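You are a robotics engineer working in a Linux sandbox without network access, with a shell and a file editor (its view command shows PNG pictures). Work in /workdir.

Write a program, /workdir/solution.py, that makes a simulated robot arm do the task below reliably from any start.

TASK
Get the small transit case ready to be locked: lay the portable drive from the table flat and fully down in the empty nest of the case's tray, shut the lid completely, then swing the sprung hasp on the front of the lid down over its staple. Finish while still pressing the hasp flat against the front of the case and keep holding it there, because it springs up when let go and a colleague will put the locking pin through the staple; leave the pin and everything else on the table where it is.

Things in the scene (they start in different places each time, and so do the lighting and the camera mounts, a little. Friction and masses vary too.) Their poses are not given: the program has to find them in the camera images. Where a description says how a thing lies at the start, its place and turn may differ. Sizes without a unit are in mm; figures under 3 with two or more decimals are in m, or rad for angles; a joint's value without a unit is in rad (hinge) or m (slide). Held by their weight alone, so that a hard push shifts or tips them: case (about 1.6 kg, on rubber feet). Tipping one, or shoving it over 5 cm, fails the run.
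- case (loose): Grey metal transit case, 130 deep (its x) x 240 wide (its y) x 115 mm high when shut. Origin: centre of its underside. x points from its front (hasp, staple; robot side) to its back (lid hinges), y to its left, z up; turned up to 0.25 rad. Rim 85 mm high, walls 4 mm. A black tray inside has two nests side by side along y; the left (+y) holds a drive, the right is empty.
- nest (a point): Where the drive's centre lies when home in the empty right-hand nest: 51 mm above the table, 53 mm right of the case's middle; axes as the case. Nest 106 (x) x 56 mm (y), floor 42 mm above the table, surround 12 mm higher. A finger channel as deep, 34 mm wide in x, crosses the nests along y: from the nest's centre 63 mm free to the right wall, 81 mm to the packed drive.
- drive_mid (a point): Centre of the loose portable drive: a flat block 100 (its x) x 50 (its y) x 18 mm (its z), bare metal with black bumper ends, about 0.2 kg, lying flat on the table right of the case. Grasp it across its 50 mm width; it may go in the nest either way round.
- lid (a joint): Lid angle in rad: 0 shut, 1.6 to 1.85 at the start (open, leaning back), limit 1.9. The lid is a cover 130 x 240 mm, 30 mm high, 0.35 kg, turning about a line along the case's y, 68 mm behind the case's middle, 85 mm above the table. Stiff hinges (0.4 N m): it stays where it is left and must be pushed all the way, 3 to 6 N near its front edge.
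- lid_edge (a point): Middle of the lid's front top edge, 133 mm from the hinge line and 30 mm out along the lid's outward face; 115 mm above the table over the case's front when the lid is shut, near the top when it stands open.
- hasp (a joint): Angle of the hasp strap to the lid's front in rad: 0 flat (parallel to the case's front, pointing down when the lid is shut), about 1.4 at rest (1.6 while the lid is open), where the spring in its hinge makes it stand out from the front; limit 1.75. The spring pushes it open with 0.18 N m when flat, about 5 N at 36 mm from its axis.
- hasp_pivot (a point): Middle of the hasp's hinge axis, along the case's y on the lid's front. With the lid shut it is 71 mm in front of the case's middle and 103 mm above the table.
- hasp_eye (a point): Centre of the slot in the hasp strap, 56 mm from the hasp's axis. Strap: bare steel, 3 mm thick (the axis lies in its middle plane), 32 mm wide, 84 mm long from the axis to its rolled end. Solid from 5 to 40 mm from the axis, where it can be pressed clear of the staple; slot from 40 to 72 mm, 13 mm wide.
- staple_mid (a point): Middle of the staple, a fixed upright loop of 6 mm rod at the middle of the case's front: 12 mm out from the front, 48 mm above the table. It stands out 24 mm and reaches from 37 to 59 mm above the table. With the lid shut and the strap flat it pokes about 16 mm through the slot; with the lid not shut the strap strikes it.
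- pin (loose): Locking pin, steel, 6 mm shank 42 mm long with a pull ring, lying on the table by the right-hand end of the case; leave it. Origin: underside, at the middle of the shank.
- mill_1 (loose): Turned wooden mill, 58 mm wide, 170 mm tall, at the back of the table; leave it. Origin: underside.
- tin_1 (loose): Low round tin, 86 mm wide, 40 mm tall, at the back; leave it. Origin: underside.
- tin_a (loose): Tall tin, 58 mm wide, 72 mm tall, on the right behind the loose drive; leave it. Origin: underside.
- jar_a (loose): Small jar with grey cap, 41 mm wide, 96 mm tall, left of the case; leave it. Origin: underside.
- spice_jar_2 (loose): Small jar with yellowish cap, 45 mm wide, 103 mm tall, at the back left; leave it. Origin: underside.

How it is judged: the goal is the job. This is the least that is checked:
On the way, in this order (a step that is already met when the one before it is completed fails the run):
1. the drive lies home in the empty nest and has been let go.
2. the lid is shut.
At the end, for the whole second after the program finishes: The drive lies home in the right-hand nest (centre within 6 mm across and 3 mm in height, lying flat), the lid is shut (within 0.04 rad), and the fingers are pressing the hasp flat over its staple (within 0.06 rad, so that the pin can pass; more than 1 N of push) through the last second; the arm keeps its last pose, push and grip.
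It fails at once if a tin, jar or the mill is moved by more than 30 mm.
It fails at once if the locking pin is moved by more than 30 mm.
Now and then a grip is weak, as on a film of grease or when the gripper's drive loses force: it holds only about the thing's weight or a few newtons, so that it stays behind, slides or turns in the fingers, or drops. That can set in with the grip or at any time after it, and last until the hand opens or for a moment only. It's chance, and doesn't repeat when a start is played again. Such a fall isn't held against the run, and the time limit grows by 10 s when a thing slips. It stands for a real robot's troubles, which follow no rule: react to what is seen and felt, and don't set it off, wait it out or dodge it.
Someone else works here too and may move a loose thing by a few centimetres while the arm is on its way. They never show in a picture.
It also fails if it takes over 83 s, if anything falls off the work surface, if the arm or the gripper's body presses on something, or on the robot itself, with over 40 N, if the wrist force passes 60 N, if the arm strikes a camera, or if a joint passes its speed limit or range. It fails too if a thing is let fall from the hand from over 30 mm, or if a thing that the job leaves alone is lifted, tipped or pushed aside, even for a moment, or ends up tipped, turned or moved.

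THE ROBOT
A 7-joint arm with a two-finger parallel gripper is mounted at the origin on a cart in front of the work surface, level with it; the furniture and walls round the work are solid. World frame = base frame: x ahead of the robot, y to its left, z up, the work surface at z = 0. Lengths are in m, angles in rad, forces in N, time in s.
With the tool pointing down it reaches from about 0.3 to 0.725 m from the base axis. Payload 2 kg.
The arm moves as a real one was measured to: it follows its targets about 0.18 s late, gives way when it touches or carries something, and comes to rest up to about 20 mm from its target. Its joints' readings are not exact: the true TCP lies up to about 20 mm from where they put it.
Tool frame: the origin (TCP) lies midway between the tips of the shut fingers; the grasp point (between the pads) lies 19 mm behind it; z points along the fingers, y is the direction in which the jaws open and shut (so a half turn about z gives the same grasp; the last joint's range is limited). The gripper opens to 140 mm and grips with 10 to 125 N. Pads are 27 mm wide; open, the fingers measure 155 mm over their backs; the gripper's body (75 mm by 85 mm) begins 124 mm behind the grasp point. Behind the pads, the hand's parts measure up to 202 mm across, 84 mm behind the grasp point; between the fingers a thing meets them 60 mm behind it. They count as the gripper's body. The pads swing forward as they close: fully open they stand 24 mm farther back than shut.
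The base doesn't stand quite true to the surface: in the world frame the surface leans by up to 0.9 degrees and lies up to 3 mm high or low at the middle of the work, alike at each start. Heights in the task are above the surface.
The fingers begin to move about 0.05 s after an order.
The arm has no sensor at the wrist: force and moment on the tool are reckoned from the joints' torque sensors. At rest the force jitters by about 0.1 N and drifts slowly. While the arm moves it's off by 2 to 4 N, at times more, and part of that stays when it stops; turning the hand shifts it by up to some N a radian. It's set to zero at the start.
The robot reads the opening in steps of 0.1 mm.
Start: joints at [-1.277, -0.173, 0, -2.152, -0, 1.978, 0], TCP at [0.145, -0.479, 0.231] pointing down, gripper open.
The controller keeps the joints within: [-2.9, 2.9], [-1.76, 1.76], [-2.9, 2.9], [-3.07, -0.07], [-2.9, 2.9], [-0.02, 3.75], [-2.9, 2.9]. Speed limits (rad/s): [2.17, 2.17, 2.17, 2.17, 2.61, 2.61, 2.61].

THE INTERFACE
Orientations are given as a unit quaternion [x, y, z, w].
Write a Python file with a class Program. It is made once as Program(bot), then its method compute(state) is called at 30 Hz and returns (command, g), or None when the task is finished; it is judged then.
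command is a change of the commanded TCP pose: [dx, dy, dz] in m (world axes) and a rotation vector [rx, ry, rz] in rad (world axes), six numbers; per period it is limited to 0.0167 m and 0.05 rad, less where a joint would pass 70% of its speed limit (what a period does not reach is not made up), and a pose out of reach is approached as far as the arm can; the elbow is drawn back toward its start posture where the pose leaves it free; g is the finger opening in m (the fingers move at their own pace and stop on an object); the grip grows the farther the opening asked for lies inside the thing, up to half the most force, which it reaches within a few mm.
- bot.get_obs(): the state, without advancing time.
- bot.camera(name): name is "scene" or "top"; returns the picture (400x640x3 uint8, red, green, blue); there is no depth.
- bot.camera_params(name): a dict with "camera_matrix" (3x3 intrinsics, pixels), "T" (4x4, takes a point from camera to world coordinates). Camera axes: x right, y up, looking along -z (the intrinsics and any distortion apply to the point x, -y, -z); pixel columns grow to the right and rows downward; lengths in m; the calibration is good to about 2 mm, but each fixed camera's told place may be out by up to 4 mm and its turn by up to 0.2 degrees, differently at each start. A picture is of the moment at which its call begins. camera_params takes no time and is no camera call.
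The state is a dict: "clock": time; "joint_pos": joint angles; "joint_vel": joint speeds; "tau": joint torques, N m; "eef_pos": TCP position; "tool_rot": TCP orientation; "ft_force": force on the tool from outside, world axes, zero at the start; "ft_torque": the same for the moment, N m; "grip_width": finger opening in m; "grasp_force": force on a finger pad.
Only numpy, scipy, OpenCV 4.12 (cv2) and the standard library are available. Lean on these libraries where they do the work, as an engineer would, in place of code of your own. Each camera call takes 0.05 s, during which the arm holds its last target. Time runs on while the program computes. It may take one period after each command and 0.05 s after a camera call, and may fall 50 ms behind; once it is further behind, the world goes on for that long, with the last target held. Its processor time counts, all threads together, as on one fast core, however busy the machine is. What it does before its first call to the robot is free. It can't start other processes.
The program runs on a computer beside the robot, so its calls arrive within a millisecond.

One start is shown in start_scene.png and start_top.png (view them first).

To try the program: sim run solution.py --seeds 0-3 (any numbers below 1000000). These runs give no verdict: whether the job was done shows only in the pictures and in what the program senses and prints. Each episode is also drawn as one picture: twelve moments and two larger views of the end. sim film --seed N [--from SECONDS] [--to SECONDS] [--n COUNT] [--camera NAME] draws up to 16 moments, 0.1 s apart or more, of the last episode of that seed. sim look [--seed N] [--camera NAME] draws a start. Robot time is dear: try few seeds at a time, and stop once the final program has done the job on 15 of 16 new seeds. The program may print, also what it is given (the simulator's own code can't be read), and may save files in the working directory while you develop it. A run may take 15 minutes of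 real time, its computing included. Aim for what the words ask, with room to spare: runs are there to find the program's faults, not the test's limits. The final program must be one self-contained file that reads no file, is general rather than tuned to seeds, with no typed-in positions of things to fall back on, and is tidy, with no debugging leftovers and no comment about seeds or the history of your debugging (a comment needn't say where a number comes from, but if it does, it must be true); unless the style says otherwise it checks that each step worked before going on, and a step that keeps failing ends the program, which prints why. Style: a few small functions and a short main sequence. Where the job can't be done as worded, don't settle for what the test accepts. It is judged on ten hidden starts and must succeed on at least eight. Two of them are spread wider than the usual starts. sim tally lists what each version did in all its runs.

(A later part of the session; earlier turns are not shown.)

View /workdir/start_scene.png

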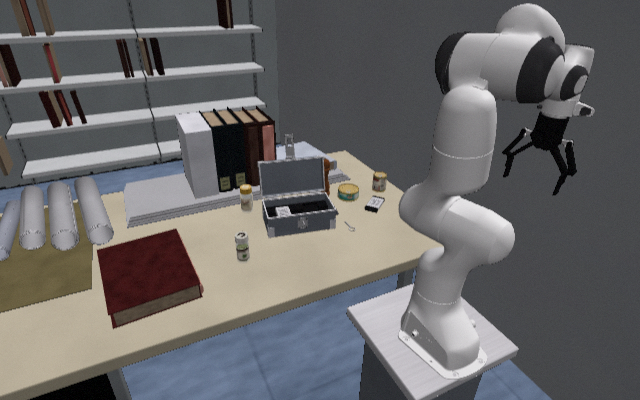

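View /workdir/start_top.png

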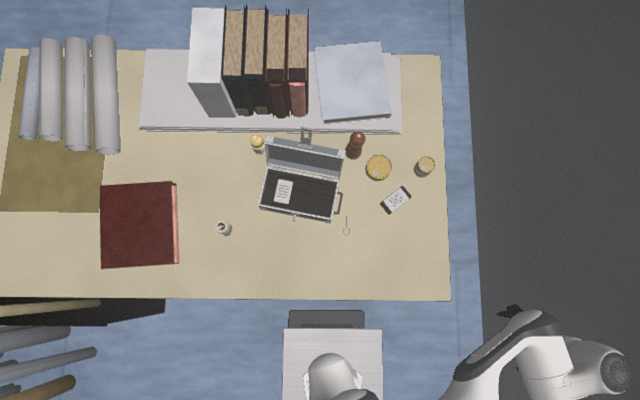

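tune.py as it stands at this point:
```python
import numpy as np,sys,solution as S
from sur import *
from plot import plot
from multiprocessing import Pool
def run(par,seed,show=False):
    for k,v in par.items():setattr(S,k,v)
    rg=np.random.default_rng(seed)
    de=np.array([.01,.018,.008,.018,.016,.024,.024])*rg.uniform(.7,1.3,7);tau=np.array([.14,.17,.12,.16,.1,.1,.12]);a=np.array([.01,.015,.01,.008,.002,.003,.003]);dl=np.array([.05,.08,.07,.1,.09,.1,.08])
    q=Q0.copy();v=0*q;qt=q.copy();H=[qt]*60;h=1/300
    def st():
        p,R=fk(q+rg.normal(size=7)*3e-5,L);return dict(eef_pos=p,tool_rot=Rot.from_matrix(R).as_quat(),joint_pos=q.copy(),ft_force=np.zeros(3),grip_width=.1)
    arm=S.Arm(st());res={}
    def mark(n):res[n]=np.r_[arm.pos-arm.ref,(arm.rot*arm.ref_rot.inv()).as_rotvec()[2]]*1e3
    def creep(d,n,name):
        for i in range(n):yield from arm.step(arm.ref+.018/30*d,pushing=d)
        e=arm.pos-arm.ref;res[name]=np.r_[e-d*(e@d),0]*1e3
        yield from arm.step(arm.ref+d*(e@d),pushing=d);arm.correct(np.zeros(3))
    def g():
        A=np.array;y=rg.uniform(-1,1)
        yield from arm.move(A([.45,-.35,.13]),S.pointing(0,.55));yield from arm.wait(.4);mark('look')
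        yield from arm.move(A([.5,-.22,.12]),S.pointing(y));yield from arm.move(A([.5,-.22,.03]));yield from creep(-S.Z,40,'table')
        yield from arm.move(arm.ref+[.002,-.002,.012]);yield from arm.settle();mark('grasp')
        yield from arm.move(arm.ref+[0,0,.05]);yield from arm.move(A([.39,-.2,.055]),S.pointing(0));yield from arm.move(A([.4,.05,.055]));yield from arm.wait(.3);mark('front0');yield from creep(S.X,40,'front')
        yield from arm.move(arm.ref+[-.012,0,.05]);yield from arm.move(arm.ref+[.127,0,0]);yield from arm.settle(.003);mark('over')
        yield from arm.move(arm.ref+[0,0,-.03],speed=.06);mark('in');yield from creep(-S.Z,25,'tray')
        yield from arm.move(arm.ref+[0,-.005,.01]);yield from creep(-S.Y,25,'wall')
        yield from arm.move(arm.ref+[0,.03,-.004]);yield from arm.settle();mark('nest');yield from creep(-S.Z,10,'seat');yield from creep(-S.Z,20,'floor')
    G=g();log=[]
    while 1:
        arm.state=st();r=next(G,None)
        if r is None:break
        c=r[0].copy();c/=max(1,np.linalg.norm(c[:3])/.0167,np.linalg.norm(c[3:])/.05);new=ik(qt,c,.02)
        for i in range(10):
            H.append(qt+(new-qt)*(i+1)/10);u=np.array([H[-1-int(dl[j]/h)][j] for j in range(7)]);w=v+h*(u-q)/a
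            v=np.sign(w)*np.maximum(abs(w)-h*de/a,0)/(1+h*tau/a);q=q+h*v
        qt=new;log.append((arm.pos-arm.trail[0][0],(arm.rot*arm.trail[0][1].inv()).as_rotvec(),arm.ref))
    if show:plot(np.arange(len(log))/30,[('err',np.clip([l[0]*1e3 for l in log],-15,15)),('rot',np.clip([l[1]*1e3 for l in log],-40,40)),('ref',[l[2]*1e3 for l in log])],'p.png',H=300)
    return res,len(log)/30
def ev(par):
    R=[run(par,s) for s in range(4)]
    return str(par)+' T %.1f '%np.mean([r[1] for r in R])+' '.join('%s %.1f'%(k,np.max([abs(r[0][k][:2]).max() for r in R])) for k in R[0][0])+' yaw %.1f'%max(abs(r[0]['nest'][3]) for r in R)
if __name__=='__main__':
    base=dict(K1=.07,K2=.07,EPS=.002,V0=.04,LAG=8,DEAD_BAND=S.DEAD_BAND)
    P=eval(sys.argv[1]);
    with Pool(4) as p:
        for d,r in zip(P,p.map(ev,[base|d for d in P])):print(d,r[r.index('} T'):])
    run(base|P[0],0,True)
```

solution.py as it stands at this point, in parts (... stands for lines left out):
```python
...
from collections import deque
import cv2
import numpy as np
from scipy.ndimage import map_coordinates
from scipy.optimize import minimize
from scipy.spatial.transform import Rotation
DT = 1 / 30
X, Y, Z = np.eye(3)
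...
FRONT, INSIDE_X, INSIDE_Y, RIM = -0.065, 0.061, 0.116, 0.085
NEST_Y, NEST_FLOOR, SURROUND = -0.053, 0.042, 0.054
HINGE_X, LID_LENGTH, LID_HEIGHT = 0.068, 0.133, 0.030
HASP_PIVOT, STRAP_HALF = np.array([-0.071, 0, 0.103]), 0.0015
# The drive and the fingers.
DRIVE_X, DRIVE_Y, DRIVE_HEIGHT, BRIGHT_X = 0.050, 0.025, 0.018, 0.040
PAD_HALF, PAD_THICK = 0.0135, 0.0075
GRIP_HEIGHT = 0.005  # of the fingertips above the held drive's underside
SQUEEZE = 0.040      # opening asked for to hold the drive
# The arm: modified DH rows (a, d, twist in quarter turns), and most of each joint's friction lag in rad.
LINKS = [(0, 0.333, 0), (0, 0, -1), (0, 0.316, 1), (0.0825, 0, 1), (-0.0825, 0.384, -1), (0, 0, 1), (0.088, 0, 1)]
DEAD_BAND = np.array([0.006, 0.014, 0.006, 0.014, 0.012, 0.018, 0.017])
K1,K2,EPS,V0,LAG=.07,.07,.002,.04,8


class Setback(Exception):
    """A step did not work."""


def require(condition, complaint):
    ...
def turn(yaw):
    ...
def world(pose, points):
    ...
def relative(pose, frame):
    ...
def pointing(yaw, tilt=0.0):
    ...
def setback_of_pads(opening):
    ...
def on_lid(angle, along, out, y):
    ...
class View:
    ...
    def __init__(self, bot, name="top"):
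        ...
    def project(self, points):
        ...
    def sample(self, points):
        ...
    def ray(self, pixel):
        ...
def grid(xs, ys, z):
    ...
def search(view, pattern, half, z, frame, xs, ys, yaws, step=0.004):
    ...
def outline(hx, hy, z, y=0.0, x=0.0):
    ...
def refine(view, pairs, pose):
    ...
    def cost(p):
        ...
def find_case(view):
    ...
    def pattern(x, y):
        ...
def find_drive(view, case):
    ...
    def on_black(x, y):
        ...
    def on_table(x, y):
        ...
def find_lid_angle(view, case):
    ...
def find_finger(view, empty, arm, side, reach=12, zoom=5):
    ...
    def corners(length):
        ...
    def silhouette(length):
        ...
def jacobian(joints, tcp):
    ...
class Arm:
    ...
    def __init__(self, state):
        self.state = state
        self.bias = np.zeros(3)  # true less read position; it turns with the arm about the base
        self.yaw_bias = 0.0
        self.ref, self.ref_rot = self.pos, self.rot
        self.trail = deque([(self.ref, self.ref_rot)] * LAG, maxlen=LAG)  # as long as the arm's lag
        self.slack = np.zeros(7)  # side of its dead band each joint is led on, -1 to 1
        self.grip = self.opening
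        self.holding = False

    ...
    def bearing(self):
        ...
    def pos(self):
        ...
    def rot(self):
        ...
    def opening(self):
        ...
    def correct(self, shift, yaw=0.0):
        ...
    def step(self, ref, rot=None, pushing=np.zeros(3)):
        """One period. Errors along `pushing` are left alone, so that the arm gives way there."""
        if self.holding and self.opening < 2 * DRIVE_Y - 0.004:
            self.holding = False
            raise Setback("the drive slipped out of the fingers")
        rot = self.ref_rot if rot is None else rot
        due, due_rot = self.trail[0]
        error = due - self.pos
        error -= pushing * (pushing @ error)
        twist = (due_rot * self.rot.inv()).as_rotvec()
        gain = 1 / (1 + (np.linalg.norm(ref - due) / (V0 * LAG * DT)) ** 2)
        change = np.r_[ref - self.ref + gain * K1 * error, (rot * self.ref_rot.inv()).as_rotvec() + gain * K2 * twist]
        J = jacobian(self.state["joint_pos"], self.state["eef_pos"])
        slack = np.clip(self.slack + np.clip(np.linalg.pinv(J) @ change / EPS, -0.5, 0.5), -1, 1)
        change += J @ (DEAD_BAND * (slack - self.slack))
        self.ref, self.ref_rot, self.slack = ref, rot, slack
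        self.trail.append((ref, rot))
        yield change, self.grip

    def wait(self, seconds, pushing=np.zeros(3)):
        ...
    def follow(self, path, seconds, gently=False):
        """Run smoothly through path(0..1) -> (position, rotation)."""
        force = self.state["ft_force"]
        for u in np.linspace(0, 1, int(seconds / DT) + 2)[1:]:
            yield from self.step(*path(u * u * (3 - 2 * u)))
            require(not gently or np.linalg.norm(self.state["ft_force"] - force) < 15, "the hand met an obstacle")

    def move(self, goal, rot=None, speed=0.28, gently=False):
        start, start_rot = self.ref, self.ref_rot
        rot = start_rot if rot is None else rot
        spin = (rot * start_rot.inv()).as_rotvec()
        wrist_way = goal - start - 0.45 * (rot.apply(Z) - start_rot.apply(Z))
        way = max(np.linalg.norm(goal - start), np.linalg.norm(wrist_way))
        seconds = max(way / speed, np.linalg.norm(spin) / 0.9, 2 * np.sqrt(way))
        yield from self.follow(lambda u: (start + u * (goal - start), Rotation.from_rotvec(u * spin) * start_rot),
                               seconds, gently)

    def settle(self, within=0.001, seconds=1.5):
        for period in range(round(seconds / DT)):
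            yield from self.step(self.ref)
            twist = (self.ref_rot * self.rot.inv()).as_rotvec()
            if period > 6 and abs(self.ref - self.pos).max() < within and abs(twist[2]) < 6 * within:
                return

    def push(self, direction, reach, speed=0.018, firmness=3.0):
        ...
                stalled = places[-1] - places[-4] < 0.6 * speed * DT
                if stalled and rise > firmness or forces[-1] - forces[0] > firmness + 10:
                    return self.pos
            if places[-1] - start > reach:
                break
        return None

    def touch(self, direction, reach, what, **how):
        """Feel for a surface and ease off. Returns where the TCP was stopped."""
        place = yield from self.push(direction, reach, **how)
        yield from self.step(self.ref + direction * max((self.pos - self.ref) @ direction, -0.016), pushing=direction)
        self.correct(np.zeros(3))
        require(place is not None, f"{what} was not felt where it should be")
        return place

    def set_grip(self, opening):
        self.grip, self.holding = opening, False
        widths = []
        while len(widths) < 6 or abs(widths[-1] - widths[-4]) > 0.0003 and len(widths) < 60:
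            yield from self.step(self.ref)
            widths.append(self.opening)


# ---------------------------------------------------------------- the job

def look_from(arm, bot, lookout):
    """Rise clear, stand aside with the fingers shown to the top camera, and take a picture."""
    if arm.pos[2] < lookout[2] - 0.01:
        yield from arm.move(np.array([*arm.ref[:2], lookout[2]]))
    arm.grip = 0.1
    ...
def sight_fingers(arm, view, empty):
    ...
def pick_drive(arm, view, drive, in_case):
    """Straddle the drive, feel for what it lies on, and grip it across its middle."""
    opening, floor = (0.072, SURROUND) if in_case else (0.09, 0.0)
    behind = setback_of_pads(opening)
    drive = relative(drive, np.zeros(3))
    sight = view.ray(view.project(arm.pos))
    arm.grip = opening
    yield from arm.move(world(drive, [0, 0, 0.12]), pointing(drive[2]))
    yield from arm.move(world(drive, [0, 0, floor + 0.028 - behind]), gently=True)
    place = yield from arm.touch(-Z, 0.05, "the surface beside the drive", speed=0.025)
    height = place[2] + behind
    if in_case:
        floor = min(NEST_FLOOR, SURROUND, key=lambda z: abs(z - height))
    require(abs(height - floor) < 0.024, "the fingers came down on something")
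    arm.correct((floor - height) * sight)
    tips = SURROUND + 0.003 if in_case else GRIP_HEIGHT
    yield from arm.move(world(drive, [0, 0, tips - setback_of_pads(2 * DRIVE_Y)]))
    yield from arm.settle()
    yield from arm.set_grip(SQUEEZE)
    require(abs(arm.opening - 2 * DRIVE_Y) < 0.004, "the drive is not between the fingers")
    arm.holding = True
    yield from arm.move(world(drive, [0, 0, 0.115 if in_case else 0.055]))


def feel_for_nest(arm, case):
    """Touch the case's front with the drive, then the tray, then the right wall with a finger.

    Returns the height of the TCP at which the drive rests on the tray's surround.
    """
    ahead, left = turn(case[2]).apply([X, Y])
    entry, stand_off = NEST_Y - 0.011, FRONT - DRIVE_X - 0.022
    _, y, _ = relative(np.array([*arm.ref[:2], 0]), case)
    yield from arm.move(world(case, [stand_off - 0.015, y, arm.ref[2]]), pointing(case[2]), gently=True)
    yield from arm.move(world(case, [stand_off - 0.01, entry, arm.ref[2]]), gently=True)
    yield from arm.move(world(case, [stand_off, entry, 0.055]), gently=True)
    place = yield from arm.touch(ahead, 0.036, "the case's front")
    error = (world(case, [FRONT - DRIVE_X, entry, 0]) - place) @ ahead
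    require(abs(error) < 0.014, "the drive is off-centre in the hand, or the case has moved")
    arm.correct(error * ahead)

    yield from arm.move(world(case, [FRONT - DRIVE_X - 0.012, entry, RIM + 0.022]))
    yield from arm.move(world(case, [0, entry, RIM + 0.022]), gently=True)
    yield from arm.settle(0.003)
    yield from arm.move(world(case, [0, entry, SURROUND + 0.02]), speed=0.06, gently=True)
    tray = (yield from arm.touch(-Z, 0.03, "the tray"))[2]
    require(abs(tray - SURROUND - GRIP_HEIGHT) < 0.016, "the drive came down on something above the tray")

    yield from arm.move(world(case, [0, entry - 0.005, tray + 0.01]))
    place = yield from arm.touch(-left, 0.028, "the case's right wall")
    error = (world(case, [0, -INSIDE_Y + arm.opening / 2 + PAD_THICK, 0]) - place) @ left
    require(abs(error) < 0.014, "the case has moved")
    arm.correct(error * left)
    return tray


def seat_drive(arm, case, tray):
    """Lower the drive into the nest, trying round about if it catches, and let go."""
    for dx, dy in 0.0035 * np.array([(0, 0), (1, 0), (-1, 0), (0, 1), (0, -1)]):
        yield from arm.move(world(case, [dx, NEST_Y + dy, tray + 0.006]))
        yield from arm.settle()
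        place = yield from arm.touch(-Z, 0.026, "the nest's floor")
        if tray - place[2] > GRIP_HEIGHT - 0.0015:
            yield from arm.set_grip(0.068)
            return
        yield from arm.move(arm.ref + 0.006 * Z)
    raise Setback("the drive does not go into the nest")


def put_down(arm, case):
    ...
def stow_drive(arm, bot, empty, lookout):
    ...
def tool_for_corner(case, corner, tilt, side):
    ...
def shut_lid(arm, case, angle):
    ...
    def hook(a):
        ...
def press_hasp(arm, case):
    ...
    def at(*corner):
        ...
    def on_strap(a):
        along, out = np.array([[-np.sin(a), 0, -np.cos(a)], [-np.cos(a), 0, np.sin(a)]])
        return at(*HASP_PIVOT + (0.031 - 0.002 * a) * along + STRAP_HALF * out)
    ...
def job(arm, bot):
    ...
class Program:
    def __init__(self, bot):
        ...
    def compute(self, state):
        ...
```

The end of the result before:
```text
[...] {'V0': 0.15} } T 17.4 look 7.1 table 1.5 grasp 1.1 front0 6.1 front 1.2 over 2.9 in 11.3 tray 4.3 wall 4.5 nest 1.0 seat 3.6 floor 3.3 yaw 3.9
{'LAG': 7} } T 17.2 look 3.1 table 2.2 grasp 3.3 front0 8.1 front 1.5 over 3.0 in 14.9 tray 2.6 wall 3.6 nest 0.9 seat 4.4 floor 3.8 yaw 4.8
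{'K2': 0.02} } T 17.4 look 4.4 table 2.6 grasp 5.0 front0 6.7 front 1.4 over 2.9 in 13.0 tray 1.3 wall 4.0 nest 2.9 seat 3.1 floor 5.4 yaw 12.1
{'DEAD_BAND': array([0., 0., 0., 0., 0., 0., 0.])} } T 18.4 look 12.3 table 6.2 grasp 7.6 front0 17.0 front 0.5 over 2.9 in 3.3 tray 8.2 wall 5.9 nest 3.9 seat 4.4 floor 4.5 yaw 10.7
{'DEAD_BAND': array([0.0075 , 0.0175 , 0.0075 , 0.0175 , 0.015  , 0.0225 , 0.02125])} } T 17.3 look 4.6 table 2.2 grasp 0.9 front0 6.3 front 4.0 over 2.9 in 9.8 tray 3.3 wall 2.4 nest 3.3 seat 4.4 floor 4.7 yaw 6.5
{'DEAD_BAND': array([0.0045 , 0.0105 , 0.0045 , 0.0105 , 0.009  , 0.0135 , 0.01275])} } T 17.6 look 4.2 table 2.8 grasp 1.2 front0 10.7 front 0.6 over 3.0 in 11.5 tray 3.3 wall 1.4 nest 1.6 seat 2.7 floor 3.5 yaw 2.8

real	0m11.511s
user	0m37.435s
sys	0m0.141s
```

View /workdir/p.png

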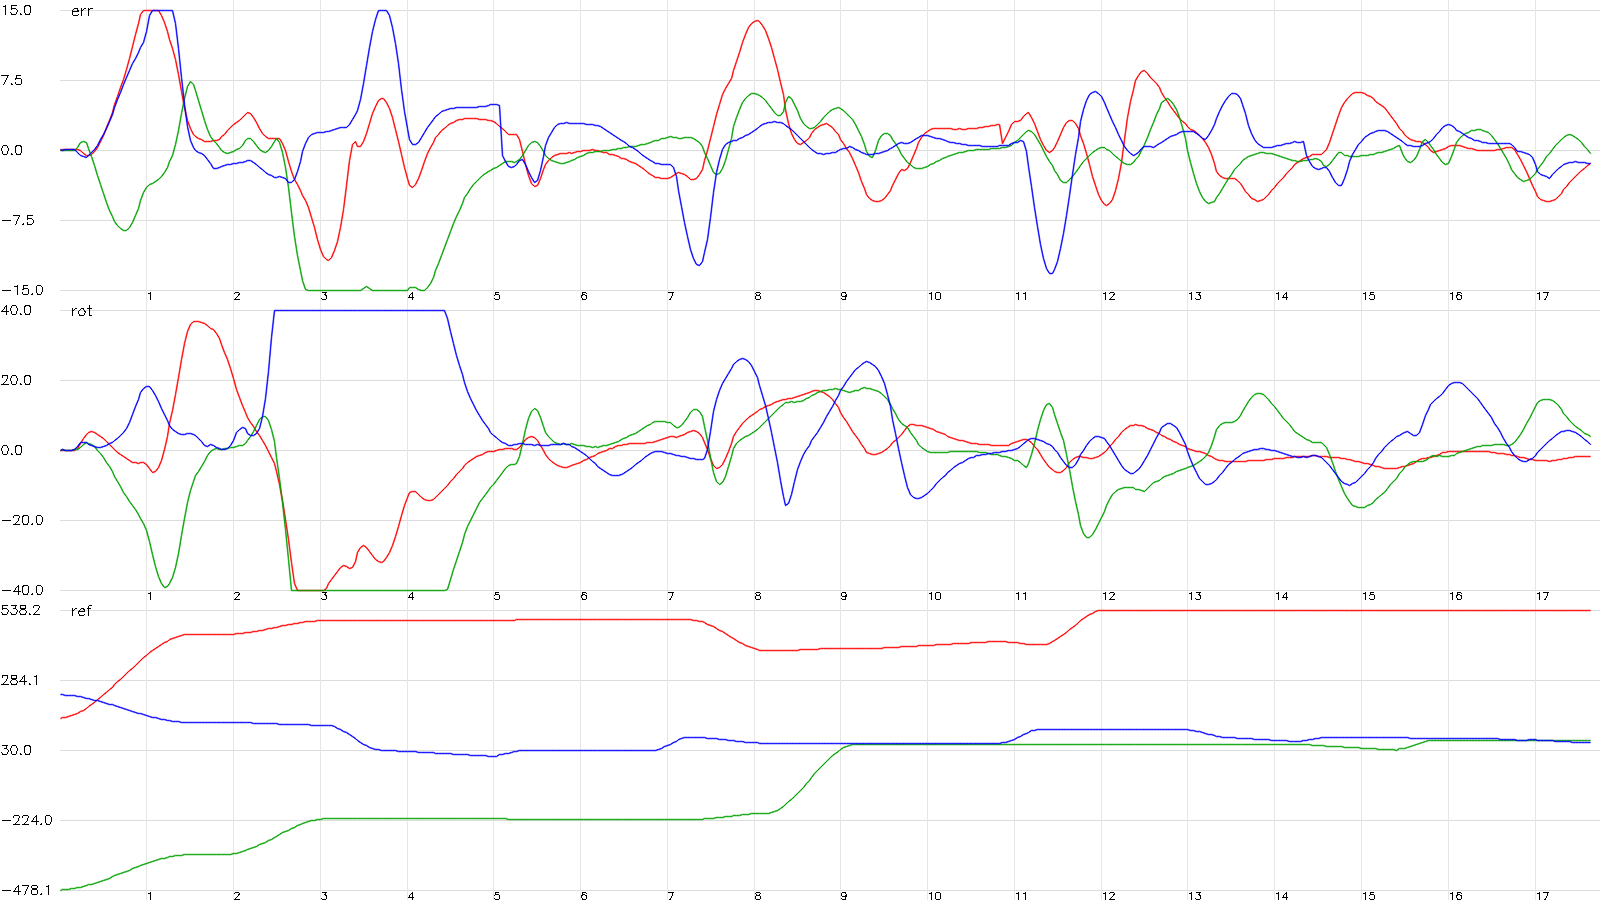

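```bash
cd /workdir; python3 - <<'E'
s=open('solution.py').read()
a=s.index("        gain = 1 / (1 + (np");b=s.index("    def wait(")
s=s[:a]+'''        error = np.r_[error, twist]
        gain = 1 / (1 + (np.linalg.norm(ref - due) / (V0 * LAG * DT)) ** 2)
        change = np.r_[ref - self.ref, (rot * self.ref_rot.inv()).as_rotvec()] + gain * np.repeat([K1,K2],3) * error
        J = jacobian(self.state["joint_pos"], self.state["eef_pos"])
        inverse = np.linalg.pinv(J)
        slack = np.clip(self.slack + np.clip(inverse @ change / EPS, -SR, SR), -1, 1)
        boost = gain * np.repeat([KP,KR],3) * error
        self.owed += change + J @ (DEAD_BAND * (slack - self.slack)) + boost - self.boost
        command = self.owed / max(1, abs(inverse @ self.owed).max() / 0.046, np.linalg.norm(self.owed[:3]) / 0.016,
                                  np.linalg.norm(self.owed[3:]) / 0.049)
        self.owed -= command
        self.ref, self.ref_rot, self.slack, self.boost = ref, rot, slack, boost
        self.trail.append((ref, rot))
        yield command, self.grip

'''+s[b:]
s=s.replace("        self.grip = self.opening\n","        self.boost, self.owed = np.zeros(6), np.zeros(6)\n        self.grip = self.opening\n")
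s=s.replace("K1,K2,EPS,V0,LAG=.07,.07,.002,.04,8","K1,K2,EPS,V0,LAG,KP,KR,SR=.1,.1,.002,.04,8,1,1,.5")
s=s.replace("wrist_way = goal - start - 0.45","wrist_way = goal - start - 0.5").replace("speed=0.28","speed=0.25").replace("2 * np.sqrt(way))","2.5 * np.sqrt(way))")
open('solution.py','w').write(s)
s=open('tune.py').read()
s=s.replace("LAG=8,","LAG=8,KP=1,KR=1,SR=.5,").replace("K1=.07,K2=.07","K1=.1,K2=.1").replace("range(4)]","range(6)]").replace("mark('in');","yield from arm.wait(.1);mark('in');")
open('tune.py','w').write(s)
E
export OMP_NUM_THREADS=1; time python3 tune.py "[{},dict(KP=.5,KR=.5),dict(KP=1.5,KR=1.5),dict(KP=1.5,KR=1.5,K1=.16,K2=.16),dict(K1=.16,K2=.16),dict(K1=.06,K2=.06),dict(EPS=.0007),dict(EPS=.005),dict(V0=.015),dict(V0=.15),dict(LAG=7),dict(K2=.03,KR=.3),dict(SR=1),dict(DEAD_BAND=S.DEAD_BAND*0),dict(DEAD_BAND=S.DEAD_BAND*1.25),dict(DEAD_BAND=S.DEAD_BAND*.75)]"
```

View /workdir/p.png

```text
{} } T 18.0 look 6.9 table 1.8 grasp 0.9 front0 4.5 front 2.2 over 3.0 in 11.6 tray 1.0 wall 2.2 nest 2.5 seat 2.6 floor 2.8 yaw 5.8
{'KP': 0.5, 'KR': 0.5} } T 18.3 look 5.3 table 2.6 grasp 3.9 front0 4.3 front 1.1 over 2.6 in 13.0 tray 2.2 wall 3.3 nest 1.3 seat 2.4 floor 2.6 yaw 3.9
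{'KP': 1.5, 'KR': 1.5} } T 18.4 look 8.1 table 3.3 grasp 3.0 front0 2.3 front 3.1 over 2.9 in 10.1 tray 3.0 wall 1.3 nest 1.8 seat 2.7 floor 2.8 yaw 3.7
{'KP': 1.5, 'KR': 1.5, 'K1': 0.16, 'K2': 0.16} } T 18.5 look 8.3 table 5.6 grasp 23.7 front0 1.8 front 6.5 over 2.7 in 9.2 tray 3.8 wall 2.2 nest 1.0 seat 6.5 floor 3.2 yaw 4.8
{'K1': 0.16, 'K2': 0.16} } T 18.5 look 7.4 table 9.7 grasp 5.1 front0 2.1 front 5.6 over 2.5 in 10.6 tray 5.2 wall 2.3 nest 1.0 seat 3.9 floor 3.1 yaw 5.6
{'K1': 0.06, 'K2': 0.06} } T 17.9 look 6.4 table 3.6 grasp 1.0 front0 5.5 front 1.1 over 3.0 in 12.9 tray 2.4 wall 2.6 nest 2.5 seat 1.3 floor 2.4 yaw 5.5
{'EPS': 0.0007} } T 17.8 look 5.6 table 5.1 grasp 5.2 front0 4.7 front 3.0 over 2.5 in 12.0 tray 2.6 wall 2.5 nest 0.9 seat 2.5 floor 3.0 yaw 2.4
{'EPS': 0.005} } T 18.3 look 8.8 table 2.3 grasp 3.2 front0 4.4 front 1.2 over 2.8 in 12.0 tray 1.0 wall 2.2 nest 0.9 seat 2.5 floor 2.7 yaw 4.7
{'V0': 0.015} } T 18.3 look 7.1 table 3.9 grasp 1.2 front0 7.7 front 0.8 over 3.0 in 10.9 tray 2.5 wall 4.7 nest 2.6 seat 2.6 floor 2.9 yaw 4.9
{'V0': 0.15} } T 18.0 look 5.5 table 3.0 grasp 0.9 front0 4.0 front 4.9 over 2.9 in 6.9 tray 1.2 wall 2.1 nest 0.9 seat 2.7 floor 3.0 yaw 1.3
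{'LAG': 7} } T 18.9 look 6.7 table 2.6 grasp 2.0 front0 3.8 front 2.8 over 2.9 in 8.7 tray 1.7 wall 2.5 nest 2.8 seat 2.7 floor 2.5 yaw 2.9
{'K2': 0.03, 'KR': 0.3} } T 18.7 look 4.6 table 5.5 grasp 3.9 front0 4.5 front 2.9 over 2.9 in 11.8 tray 3.6 wall 1.9 nest 1.0 seat 2.9 floor 3.3 yaw 6.2
{'SR': 1} } T 18.2 look 6.7 table 1.8 grasp 1.1 front0 4.4 front 2.3 over 2.9 in 11.6 tray 1.0 wall 2.5 nest 2.5 seat 2.3 floor 2.7 yaw 2.7
{'DEAD_BAND': array([0., 0., 0., 0., 0., 0., 0.])} } T 19.5 look 5.2 table 3.8 grasp 2.0 front0 8.6 front 1.1 over 2.9 in 9.7 tray 1.4 wall 4.4 nest 1.5 seat 0.9 floor 2.3 yaw 5.4
{'DEAD_BAND': array([0.0075 , 0.0175 , 0.0075 , 0.0175 , 0.015  , 0.0225 , 0.02125])} } T 18.5 look 5.6 table 1.4 grasp 8.3 front0 3.9 front 2.7 over 3.0 in 10.1 tray 2.9 wall 1.8 nest 5.6 seat 6.4 floor 2.9 yaw 9.9
{'DEAD_BAND': array([0.0045 , 0.0105 , 0.0045 , 0.0105 , 0.009  , 0.0135 , 0.01275])} } T 18.3 look 5.8 table 2.4 grasp 1.6 front0 5.3 front 2.0 over 2.4 in 12.4 tray 1.1 wall 2.3 nest 0.9 seat 2.6 floor 3.1 yaw 1.5

real	0m23.798s
user	1m18.885s
sys	0m0.150s
```

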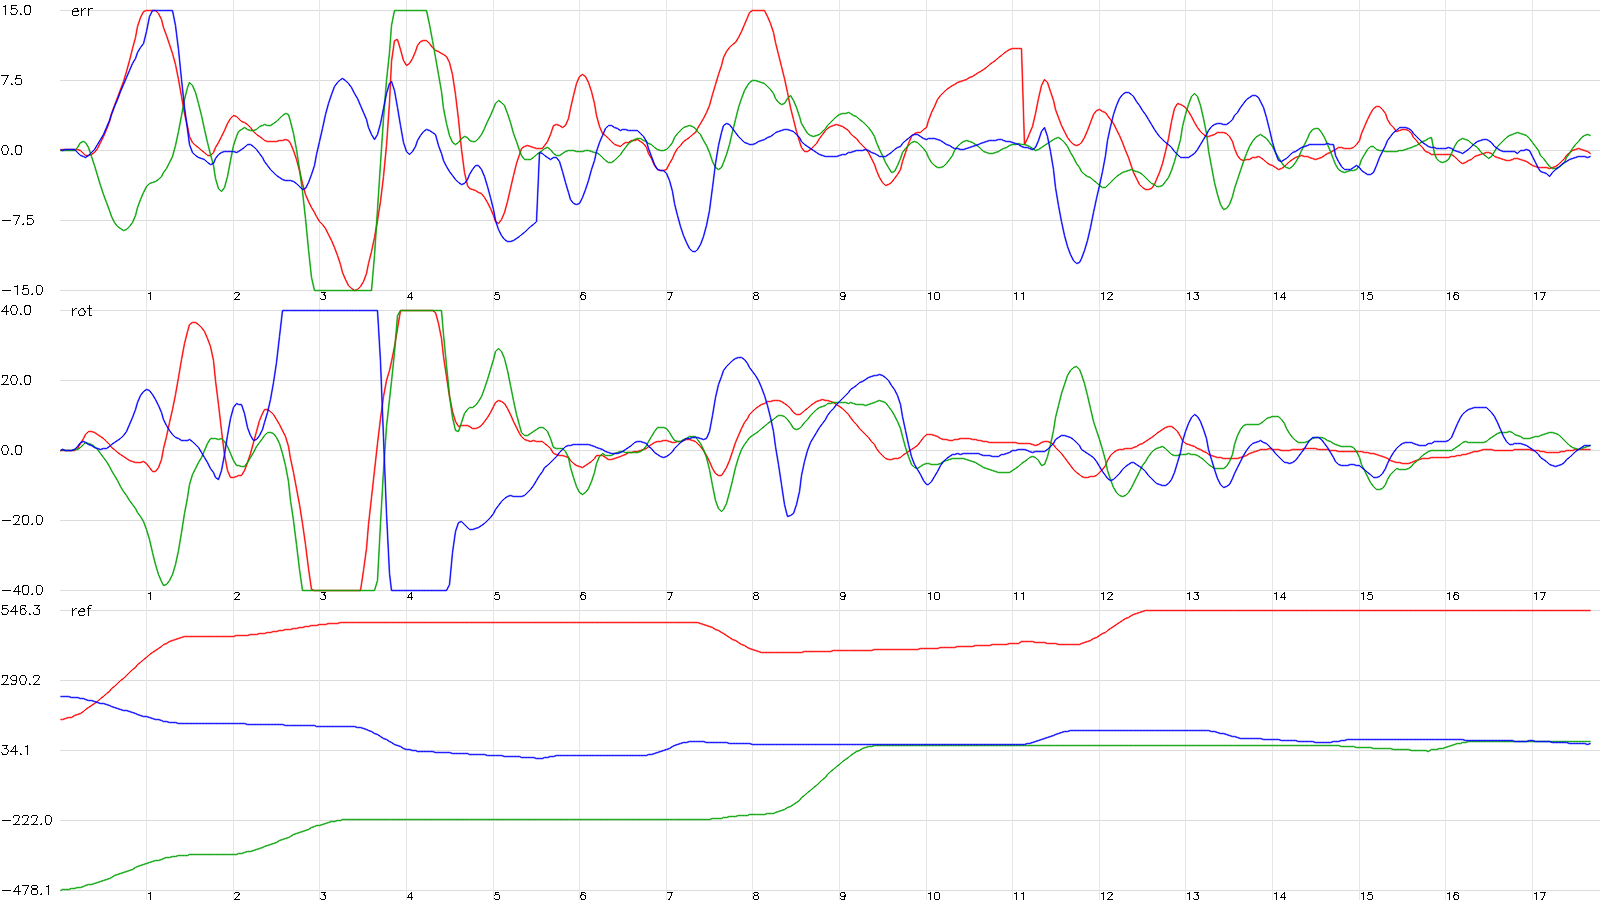

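```bash
cd /workdir; python3 - <<'E'
s=open('solution.py').read()
s=s.replace('''            yield from self.step(*path(u * u * (3 - 2 * u)))
''','''            yield from self.step(*path(u * u * (3 - 2 * u)))
            while np.linalg.norm(self.owed) > 0.03:
                yield from self.step(self.ref)
''')
a=s.index("    def settle(");b=s.index("    def push(")
s=s[:a]+'''    def settle(self, within=0.0012, seconds=1.5):
        calm = 0
        for _ in range(round(seconds / DT)):
            yield from self.step(self.ref)
            twist = (self.ref_rot * self.rot.inv()).as_rotvec()
            calm = calm + 1 if abs(self.ref - self.pos).max() < within and abs(twist[2]) < 6 * within else 0
            if calm == 5:
                return

'''+s[b:]
open('solution.py','w').write(s)
E
cat > opt.py <<'E'
from tune import *
W=dict(look=.1,table=.3,grasp=1,front0=.2,front=.3,over=.3,tray=.5,wall=.5,nest=1,seat=2,floor=1)|{'in':.4}
D=S.DEAD_BAND.copy()
def mk(x):
    e=np.exp(x);return dict(K1=.08*e[0],K2=.08*e[1],EPS=.002*e[2],V0=.08*e[3],KP=.8*e[4],KR=.8*e[5],LAG=7+int(x[6]>0),SR=.5,DEAD_BAND=D*e[7]*[e[8],1,e[8],1,e[9],1,1])
def cost(a):
    R=[run(mk(a[0]),s) for s in range(a[1],a[1]+5)]
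    return np.mean([sum((W[k]*np.linalg.norm(r[0][k][:2]))**2 for k in W)+2*r[1] for r in R])
if __name__=='__main__':
    m=np.zeros(10);sd=np.array([.4,.5,.7,.6,.4,.5,1,.15,.6,.5]);rg=np.random.default_rng(0)
    with Pool(4) as p:
        for it in range(7):
            Xs=m+sd*rg.normal(size=(40,10));c=np.array(p.map(cost,[(x,it*5) for x in Xs]));el=Xs[c.argsort()[:10]];m=el.mean(0);sd=.5*sd+.5*el.std(0)
            print(np.sort(c)[[0,10,20]].round(1),{k:np.round(v,4) for k,v in mk(m).items()},flush=True)
    print(ev(mk(m)));run(mk(m),0,True)
E
export OMP_NUM_THREADS=1; time python3 opt.py
```

View /workdir/p.png

```text
Still running in the background as job /tmp/bash_jobs.1000/2c07b8904f1a (pid 1488).
```

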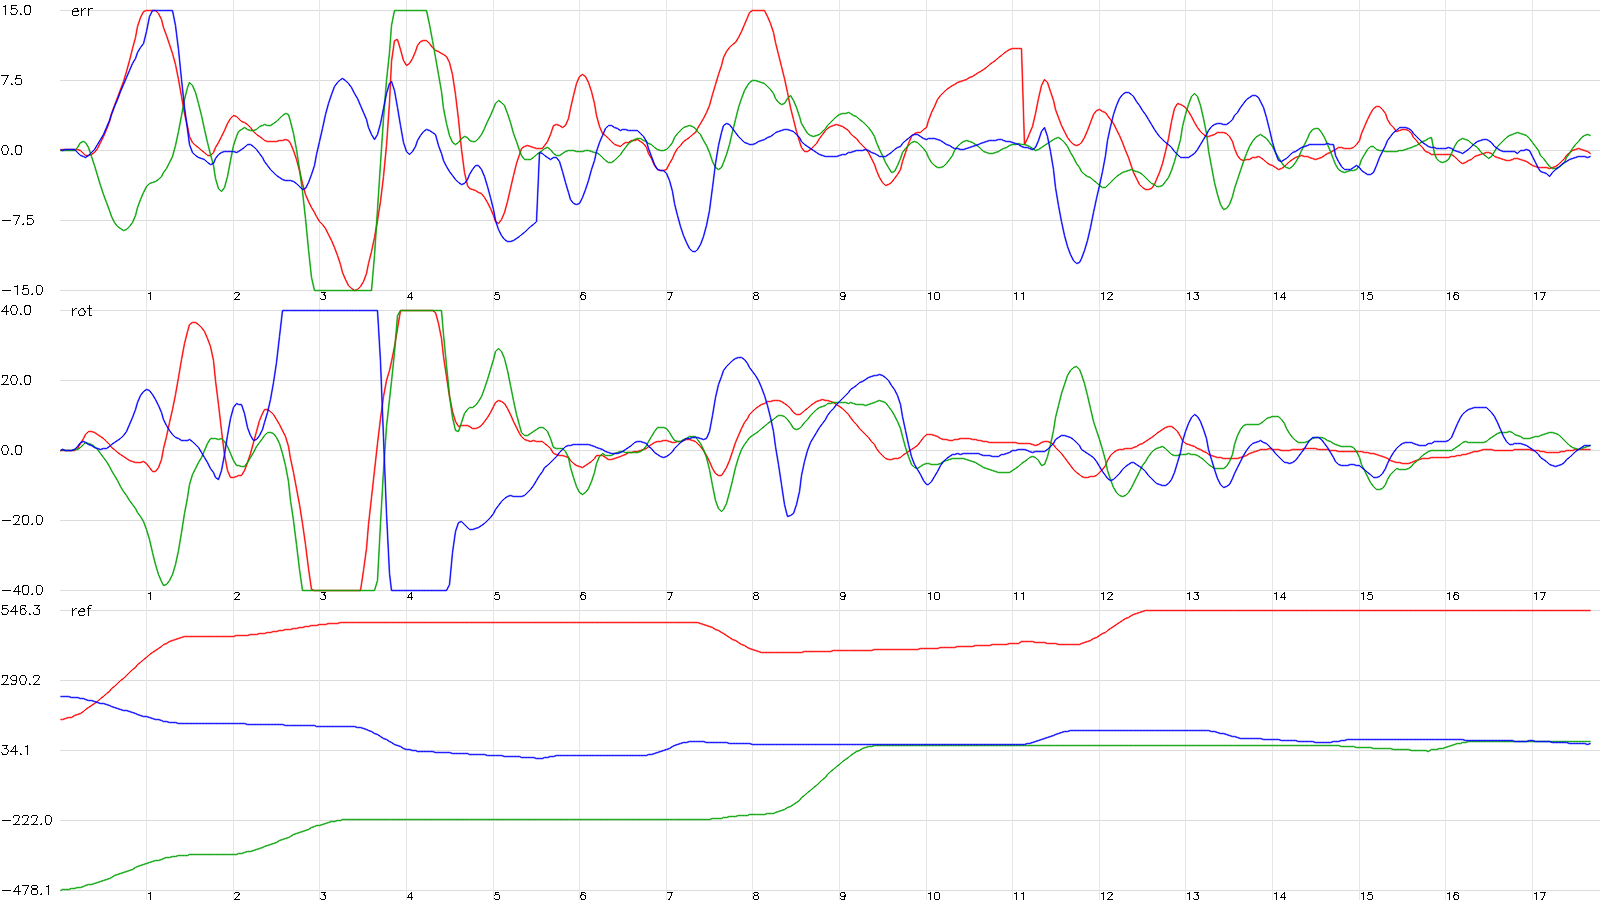

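```bash
cd /workdir; kill -- -$(cat /tmp/bash_jobs.1000/2c07b8904f1a/pid); cat /tmp/bash_jobs.1000/2c07b8904f1a/stdout; sed -i 's/            while np.linalg.norm(self.owed) > 0.03:/            if np.linalg.norm(self.owed) > 0.015:/' solution.py; sed -i 's/range(7):$/range(6):/; s/(40,10)/(32,10)/; s/\[:10\]/[:8]/' opt.py; export OMP_NUM_THREADS=1; time timeout 900 python3 opt.py
```

View /workdir/p.png

```text
[ 46.9  76.  133.7] {'K1': np.float64(0.0716), 'K2': np.float64(0.0605), 'EPS': np.float64(0.0017), 'V0': np.float64(0.0797), 'KP': np.float64(0.8521), 'KR': np.float64(0.8292), 'LAG': np.int64(8), 'SR': np.float64(0.5), 'DEAD_BAND': array([0.0039, 0.0138, 0.0039, 0.0138, 0.0087, 0.0177, 0.0167])}
[52.2 60.9 74. ] {'K1': np.float64(0.0647), 'K2': np.float64(0.0444), 'EPS': np.float64(0.002), 'V0': np.float64(0.132), 'KP': np.float64(0.8356), 'KR': np.float64(0.8171), 'LAG': np.int64(8), 'SR': np.float64(0.5), 'DEAD_BAND': array([0.0028, 0.0134, 0.0028, 0.0134, 0.0077, 0.0172, 0.0162])}
[51.8 55.9 68.7] {'K1': np.float64(0.0647), 'K2': np.float64(0.0317), 'EPS': np.float64(0.0013), 'V0': np.float64(0.1179), 'KP': np.float64(0.7364), 'KR': np.float64(0.8044), 'LAG': np.int64(7), 'SR': np.float64(0.5), 'DEAD_BAND': array([0.0021, 0.0134, 0.0021, 0.0134, 0.0064, 0.0172, 0.0162])}
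[51.2 54.8 60. ] {'K1': np.float64(0.0637), 'K2': np.float64(0.0306), 'EPS': np.float64(0.001), 'V0': np.float64(0.0994), 'KP': np.float64(0.7006), 'KR': np.float64(0.8402), 'LAG': np.int64(8), 'SR': np.float64(0.5), 'DEAD_BAND': array([0.0021, 0.0136, 0.0021, 0.0136, 0.0066, 0.0175, 0.0166])}
[46.2 52.  55. ] {'K1': np.float64(0.0705), 'K2': np.float64(0.0271), 'EPS': np.float64(0.001), 'V0': np.float64(0.105), 'KP': np.float64(0.731), 'KR': np.float64(0.6996), 'LAG': np.int64(8), 'SR': np.float64(0.5), 'DEAD_BAND': array([0.0021, 0.0138, 0.0021, 0.0138, 0.007 , 0.0178, 0.0168])}
[49.4 55.5 57.2] {'K1': np.float64(0.0696), 'K2': np.float64(0.0225), 'EPS': np.float64(0.001), 'V0': np.float64(0.1066), 'KP': np.float64(0.707), 'KR': np.float64(0.6446), 'LAG': np.int64(8), 'SR': np.float64(0.5), 'DEAD_BAND': array([0.0017, 0.0145, 0.0017, 0.0145, 0.007 , 0.0186, 0.0176])}
{'K1': np.float64(0.06957500590837294), 'K2': np.float64(0.022462244550869155), 'EPS': np.float64(0.0010121925778055795), 'V0': np.float64(0.10664829157775778), 'KP': np.float64(0.7070061038626189), 'KR': np.float64(0.6445732781345714), 'LAG': 8, 'SR': 0.5, 'DEAD_BAND': array([0.00169245, 0.01446384, 0.00169245, 0.01446384, 0.00700241,
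       0.01859637, 0.01756324])} T 18.5 look 5.5 table 1.9 grasp 1.0 front0 4.4 front 0.6 over 1.6 in 6.7 tray 0.7 wall 2.0 nest 0.8 seat 1.7 floor 3.8 yaw 3.8

real	3m31.616s
user	13m30.920s
sys	0m0.368s
```

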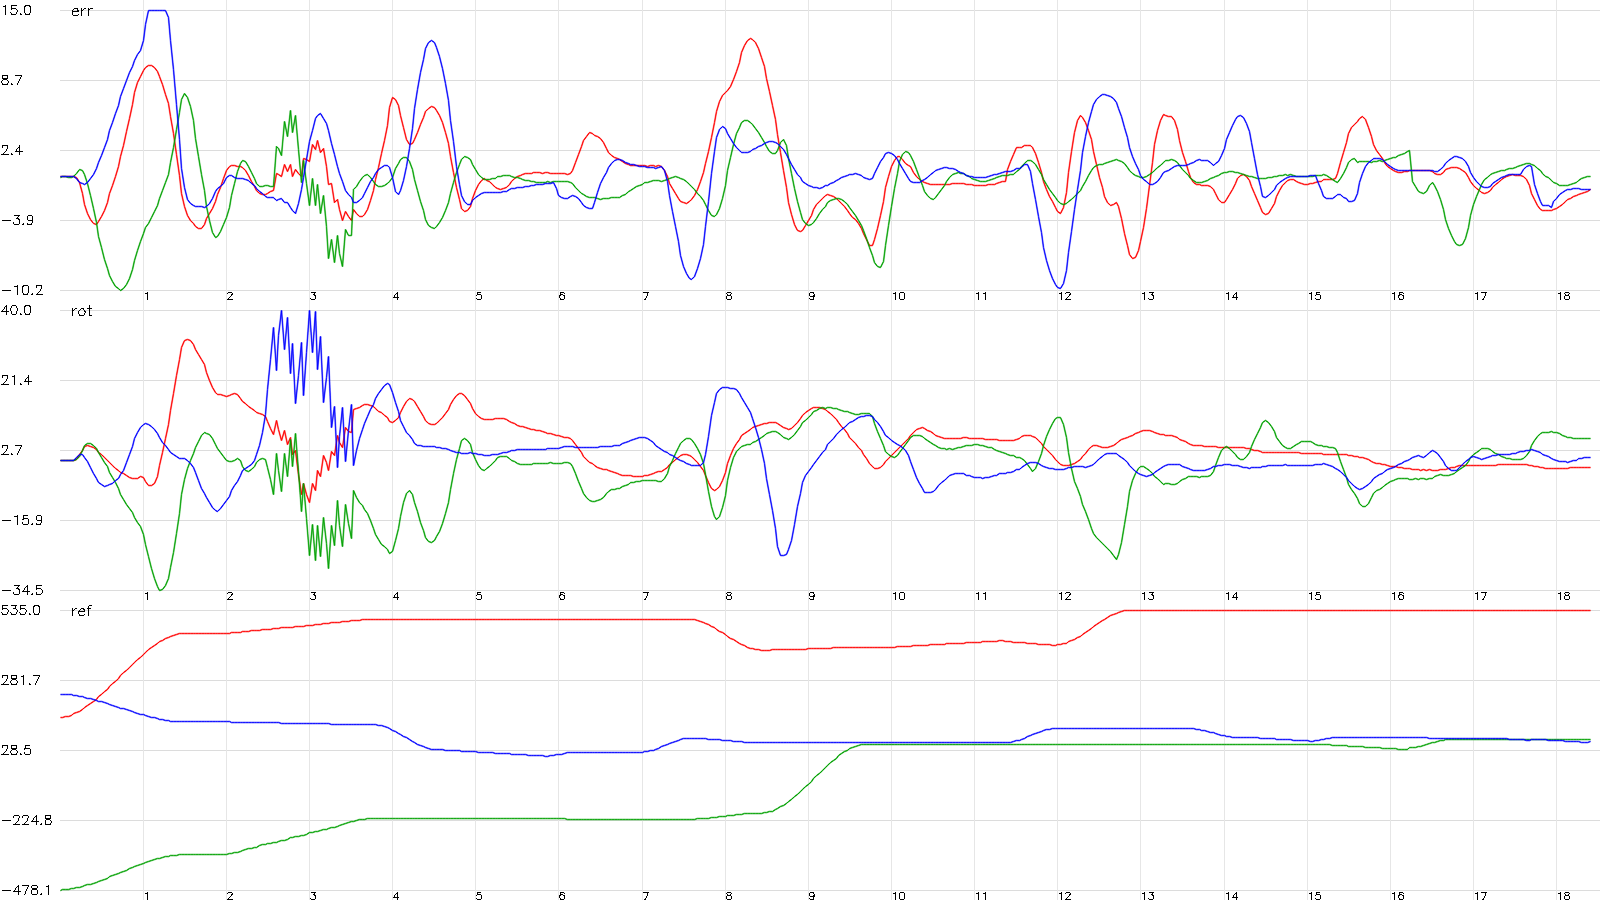

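```bash
cd /workdir; python3 - <<'E'
s=open('solution.py').read()
s=s.replace("K1,K2,EPS,V0,LAG,KP,KR,SR=.1,.1,.002,.04,8,1,1,.5\n","")
s=s.replace("[0.006, 0.014, 0.006, 0.014, 0.012, 0.018, 0.017]","[0.002, 0.014, 0.002, 0.014, 0.007, 0.018, 0.017]")
s=s.replace("] * LAG, maxlen=LAG)","] * 8, maxlen=8)").replace("(V0 * LAG * DT)","0.027").replace("np.repeat([K1,K2],3)","np.repeat([0.07, 0.03], 3)").replace("gain * np.repeat([KP,KR],3) * error","0.7 * gain * error").replace("/ EPS, -SR, SR","/ 0.001, -0.5, 0.5")
s=s.replace("np.linalg.norm(spin) / 0.9","np.linalg.norm(spin) / 0.7").replace("SQUEEZE = 0.040 ","SQUEEZE = 0.038 ")
a=s.index("    def push(");b=s.index("    def touch(")
s=s[:a]+'''    def push(self, direction, reach, speed=0.016, firmness=2.5):
        """Creep on until the arm stalls and the force rises by `firmness`. Returns where, or None."""
        places, forces, free = [], [], None
        for _ in range(int((reach + 0.015) / speed / DT)):
            yield from self.step(self.ref + speed * DT * direction, pushing=direction)
            places.append(self.pos @ direction)
            forces.append(-self.state["ft_force"] @ direction)
            if len(places) < 8:
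                continue
            stalled = abs(places[-1] - places[-4]) < 0.6 * speed * DT
            if free is None or not stalled:
                free = np.median(forces[-10:-3])
            if stalled and forces[-1] > free + firmness or forces[-1] > np.median(forces[:8]) + firmness + 7:
                return self.pos
        return None

'''+s[b:]
a=s.index("    def set_grip(");b=s.index("# ---------------------------------------------------------------- the job")
s=s[:a]+'''    def set_grip(self, opening):
        self.holding = False
        for self.grip in np.linspace(self.opening, opening, int(abs(opening - self.opening) / 0.003) + 2):
            yield from self.step(self.ref)
        yield from self.wait(0.25)


'''+s[b:]
s=s.replace("self.opening < 2 * DRIVE_Y - 0.004","self.opening < SQUEEZE + 0.004").replace("abs(arm.opening - 2 * DRIVE_Y) < 0.004","SQUEEZE + 0.005 < arm.opening < 2 * DRIVE_Y + 0.002")
s=s.replace("""    yield from arm.move(world(case, [stand_off, entry, 0.055]), gently=True)
""","""    yield from arm.move(world(case, [stand_off, entry, 0.055]), gently=True)
""")
s=s.replace("(0.031 - 0.002 * a)","(0.034 - 0.003 * a)")
s=s.replace('''        place = yield from arm.touch(-Z, 0.026, "the nest's floor")''','''        place = yield from arm.touch(-Z, 0.026, "the nest's floor", speed=0.012)''')
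open('solution.py','w').write(s)
E
cat solution.py devtail.py > dev.py; sim run dev.py --seeds 0
```

```text
seed 0: ran (50.71 s, 0.14 s of it while the program computed)
  peaks (forces smoothed over 0.04 s; joint_speed as a share of its limit): {'wrist_N': 8.37, 'joint_speed': 0.54}
  printed:
      0.1 find_case [ 587.9  146.3 -246.7]
      0.1 find_drive (array([ 458.8, -166. , -559.9]), False)
      2.5 done look_from
      2.5 find_case [ 587.9  146.3 -247.2]
      2.5 find_drive (array([ 458.7, -166.1, -562.8]), False)
      2.5   correct [-1.  10.7 -0. ] 5.6
      6.1   push [-0. -0. -1.] [ 458.2 -166.     0. ] off [-0.5  0.1  0. ] rot [8.6 2.8 2.7] dF [-2.5  3.4 14.6] w 0.089976
      6.2   correct [ 1.  -2.3 -8.2] 0.0
      9.4 done pick_drive
      9.4 find_case [ 587.9  146.3 -247.3]
     13.9   push [ 1.  -0.2  0. ] [458.2 112.8  53.7] off [-0.1 -0.3 -1.3] rot [1.3 7.4 0.8] dF [-4.   0.8  2.5] w 0.046644
     13.9   correct [ 2.5 -0.6  0. ] 0.0
     17.9   push [-0. -0. -1.] [572.1  84.5  56.7] off [-0.2  0.2  0. ] rot [-0.1  6.3 -1.8] dF [-2.  -0.4  1.2] w 0.046644
     19.9   push [-0.2 -1.  -0. ] [567.7  63.4  67. ] off [ 0.7 -0.2  0.3] rot [-0.9 -4.3  1.3] dF [3.9 4.1 1.1] w 0.046644
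     19.9   correct [0.  0.2 0. ] 0.0
     19.9 done feel_for_nest
     22.4   push [-0. -0. -1.] [572.4  95.2  49.9] off [-2.6  0.2  0. ] rot [ 0.2  8.4 -0.6] dF [ 1.3  0.9 10. ] w 0.046644
     23.0 done seat_drive
     26.5 done look_from
     26.5 find_case [ 587.9  146.2 -246.8]
     26.5 find_drive (array([ 572.9,   96.4, -239. ]), True)
     26.5 find_case [ 587.9  146.2 -246.8]
     26.5 find_lid_angle 1760.0000000000007
     36.0   push [-0. -0. -1.] [590.2 234.7 117.3] off [ 1.2 -2.   0. ] rot [ 2.3  0.9 -1.8] dF [-1.3 -0.9 11.5] w 0.0
     36.0   correct [0.  0.  2.3] 0.0
     36.0 done shut_lid
     39.2   push [ 1.  -0.2  0. ] [532.5 238.5  65.8] off [0.2 1.  1.8] rot [ 0.2 -5.2 -1.4] dF [-3.7  2.3  1.6] w 0.008003999999999999
     39.2   correct [-1.6  0.4 -0. ] 0.0
     48.6   push [ 1.  -0.2  0. ] [505.7 166.7  64.8] off [-0.  -0.2 -3. ] rot [-0.2  8.4  0.1] dF [-4.2  4.5 -6.7] w 0.008003999999999999
     49.1 done press_hasp
    key 2860539 q4min -2.7657286276493585 q4max -1.4266418178337386
seed 0 drawn, picture: /workdir/pics/film_18_0.png
1 run
```

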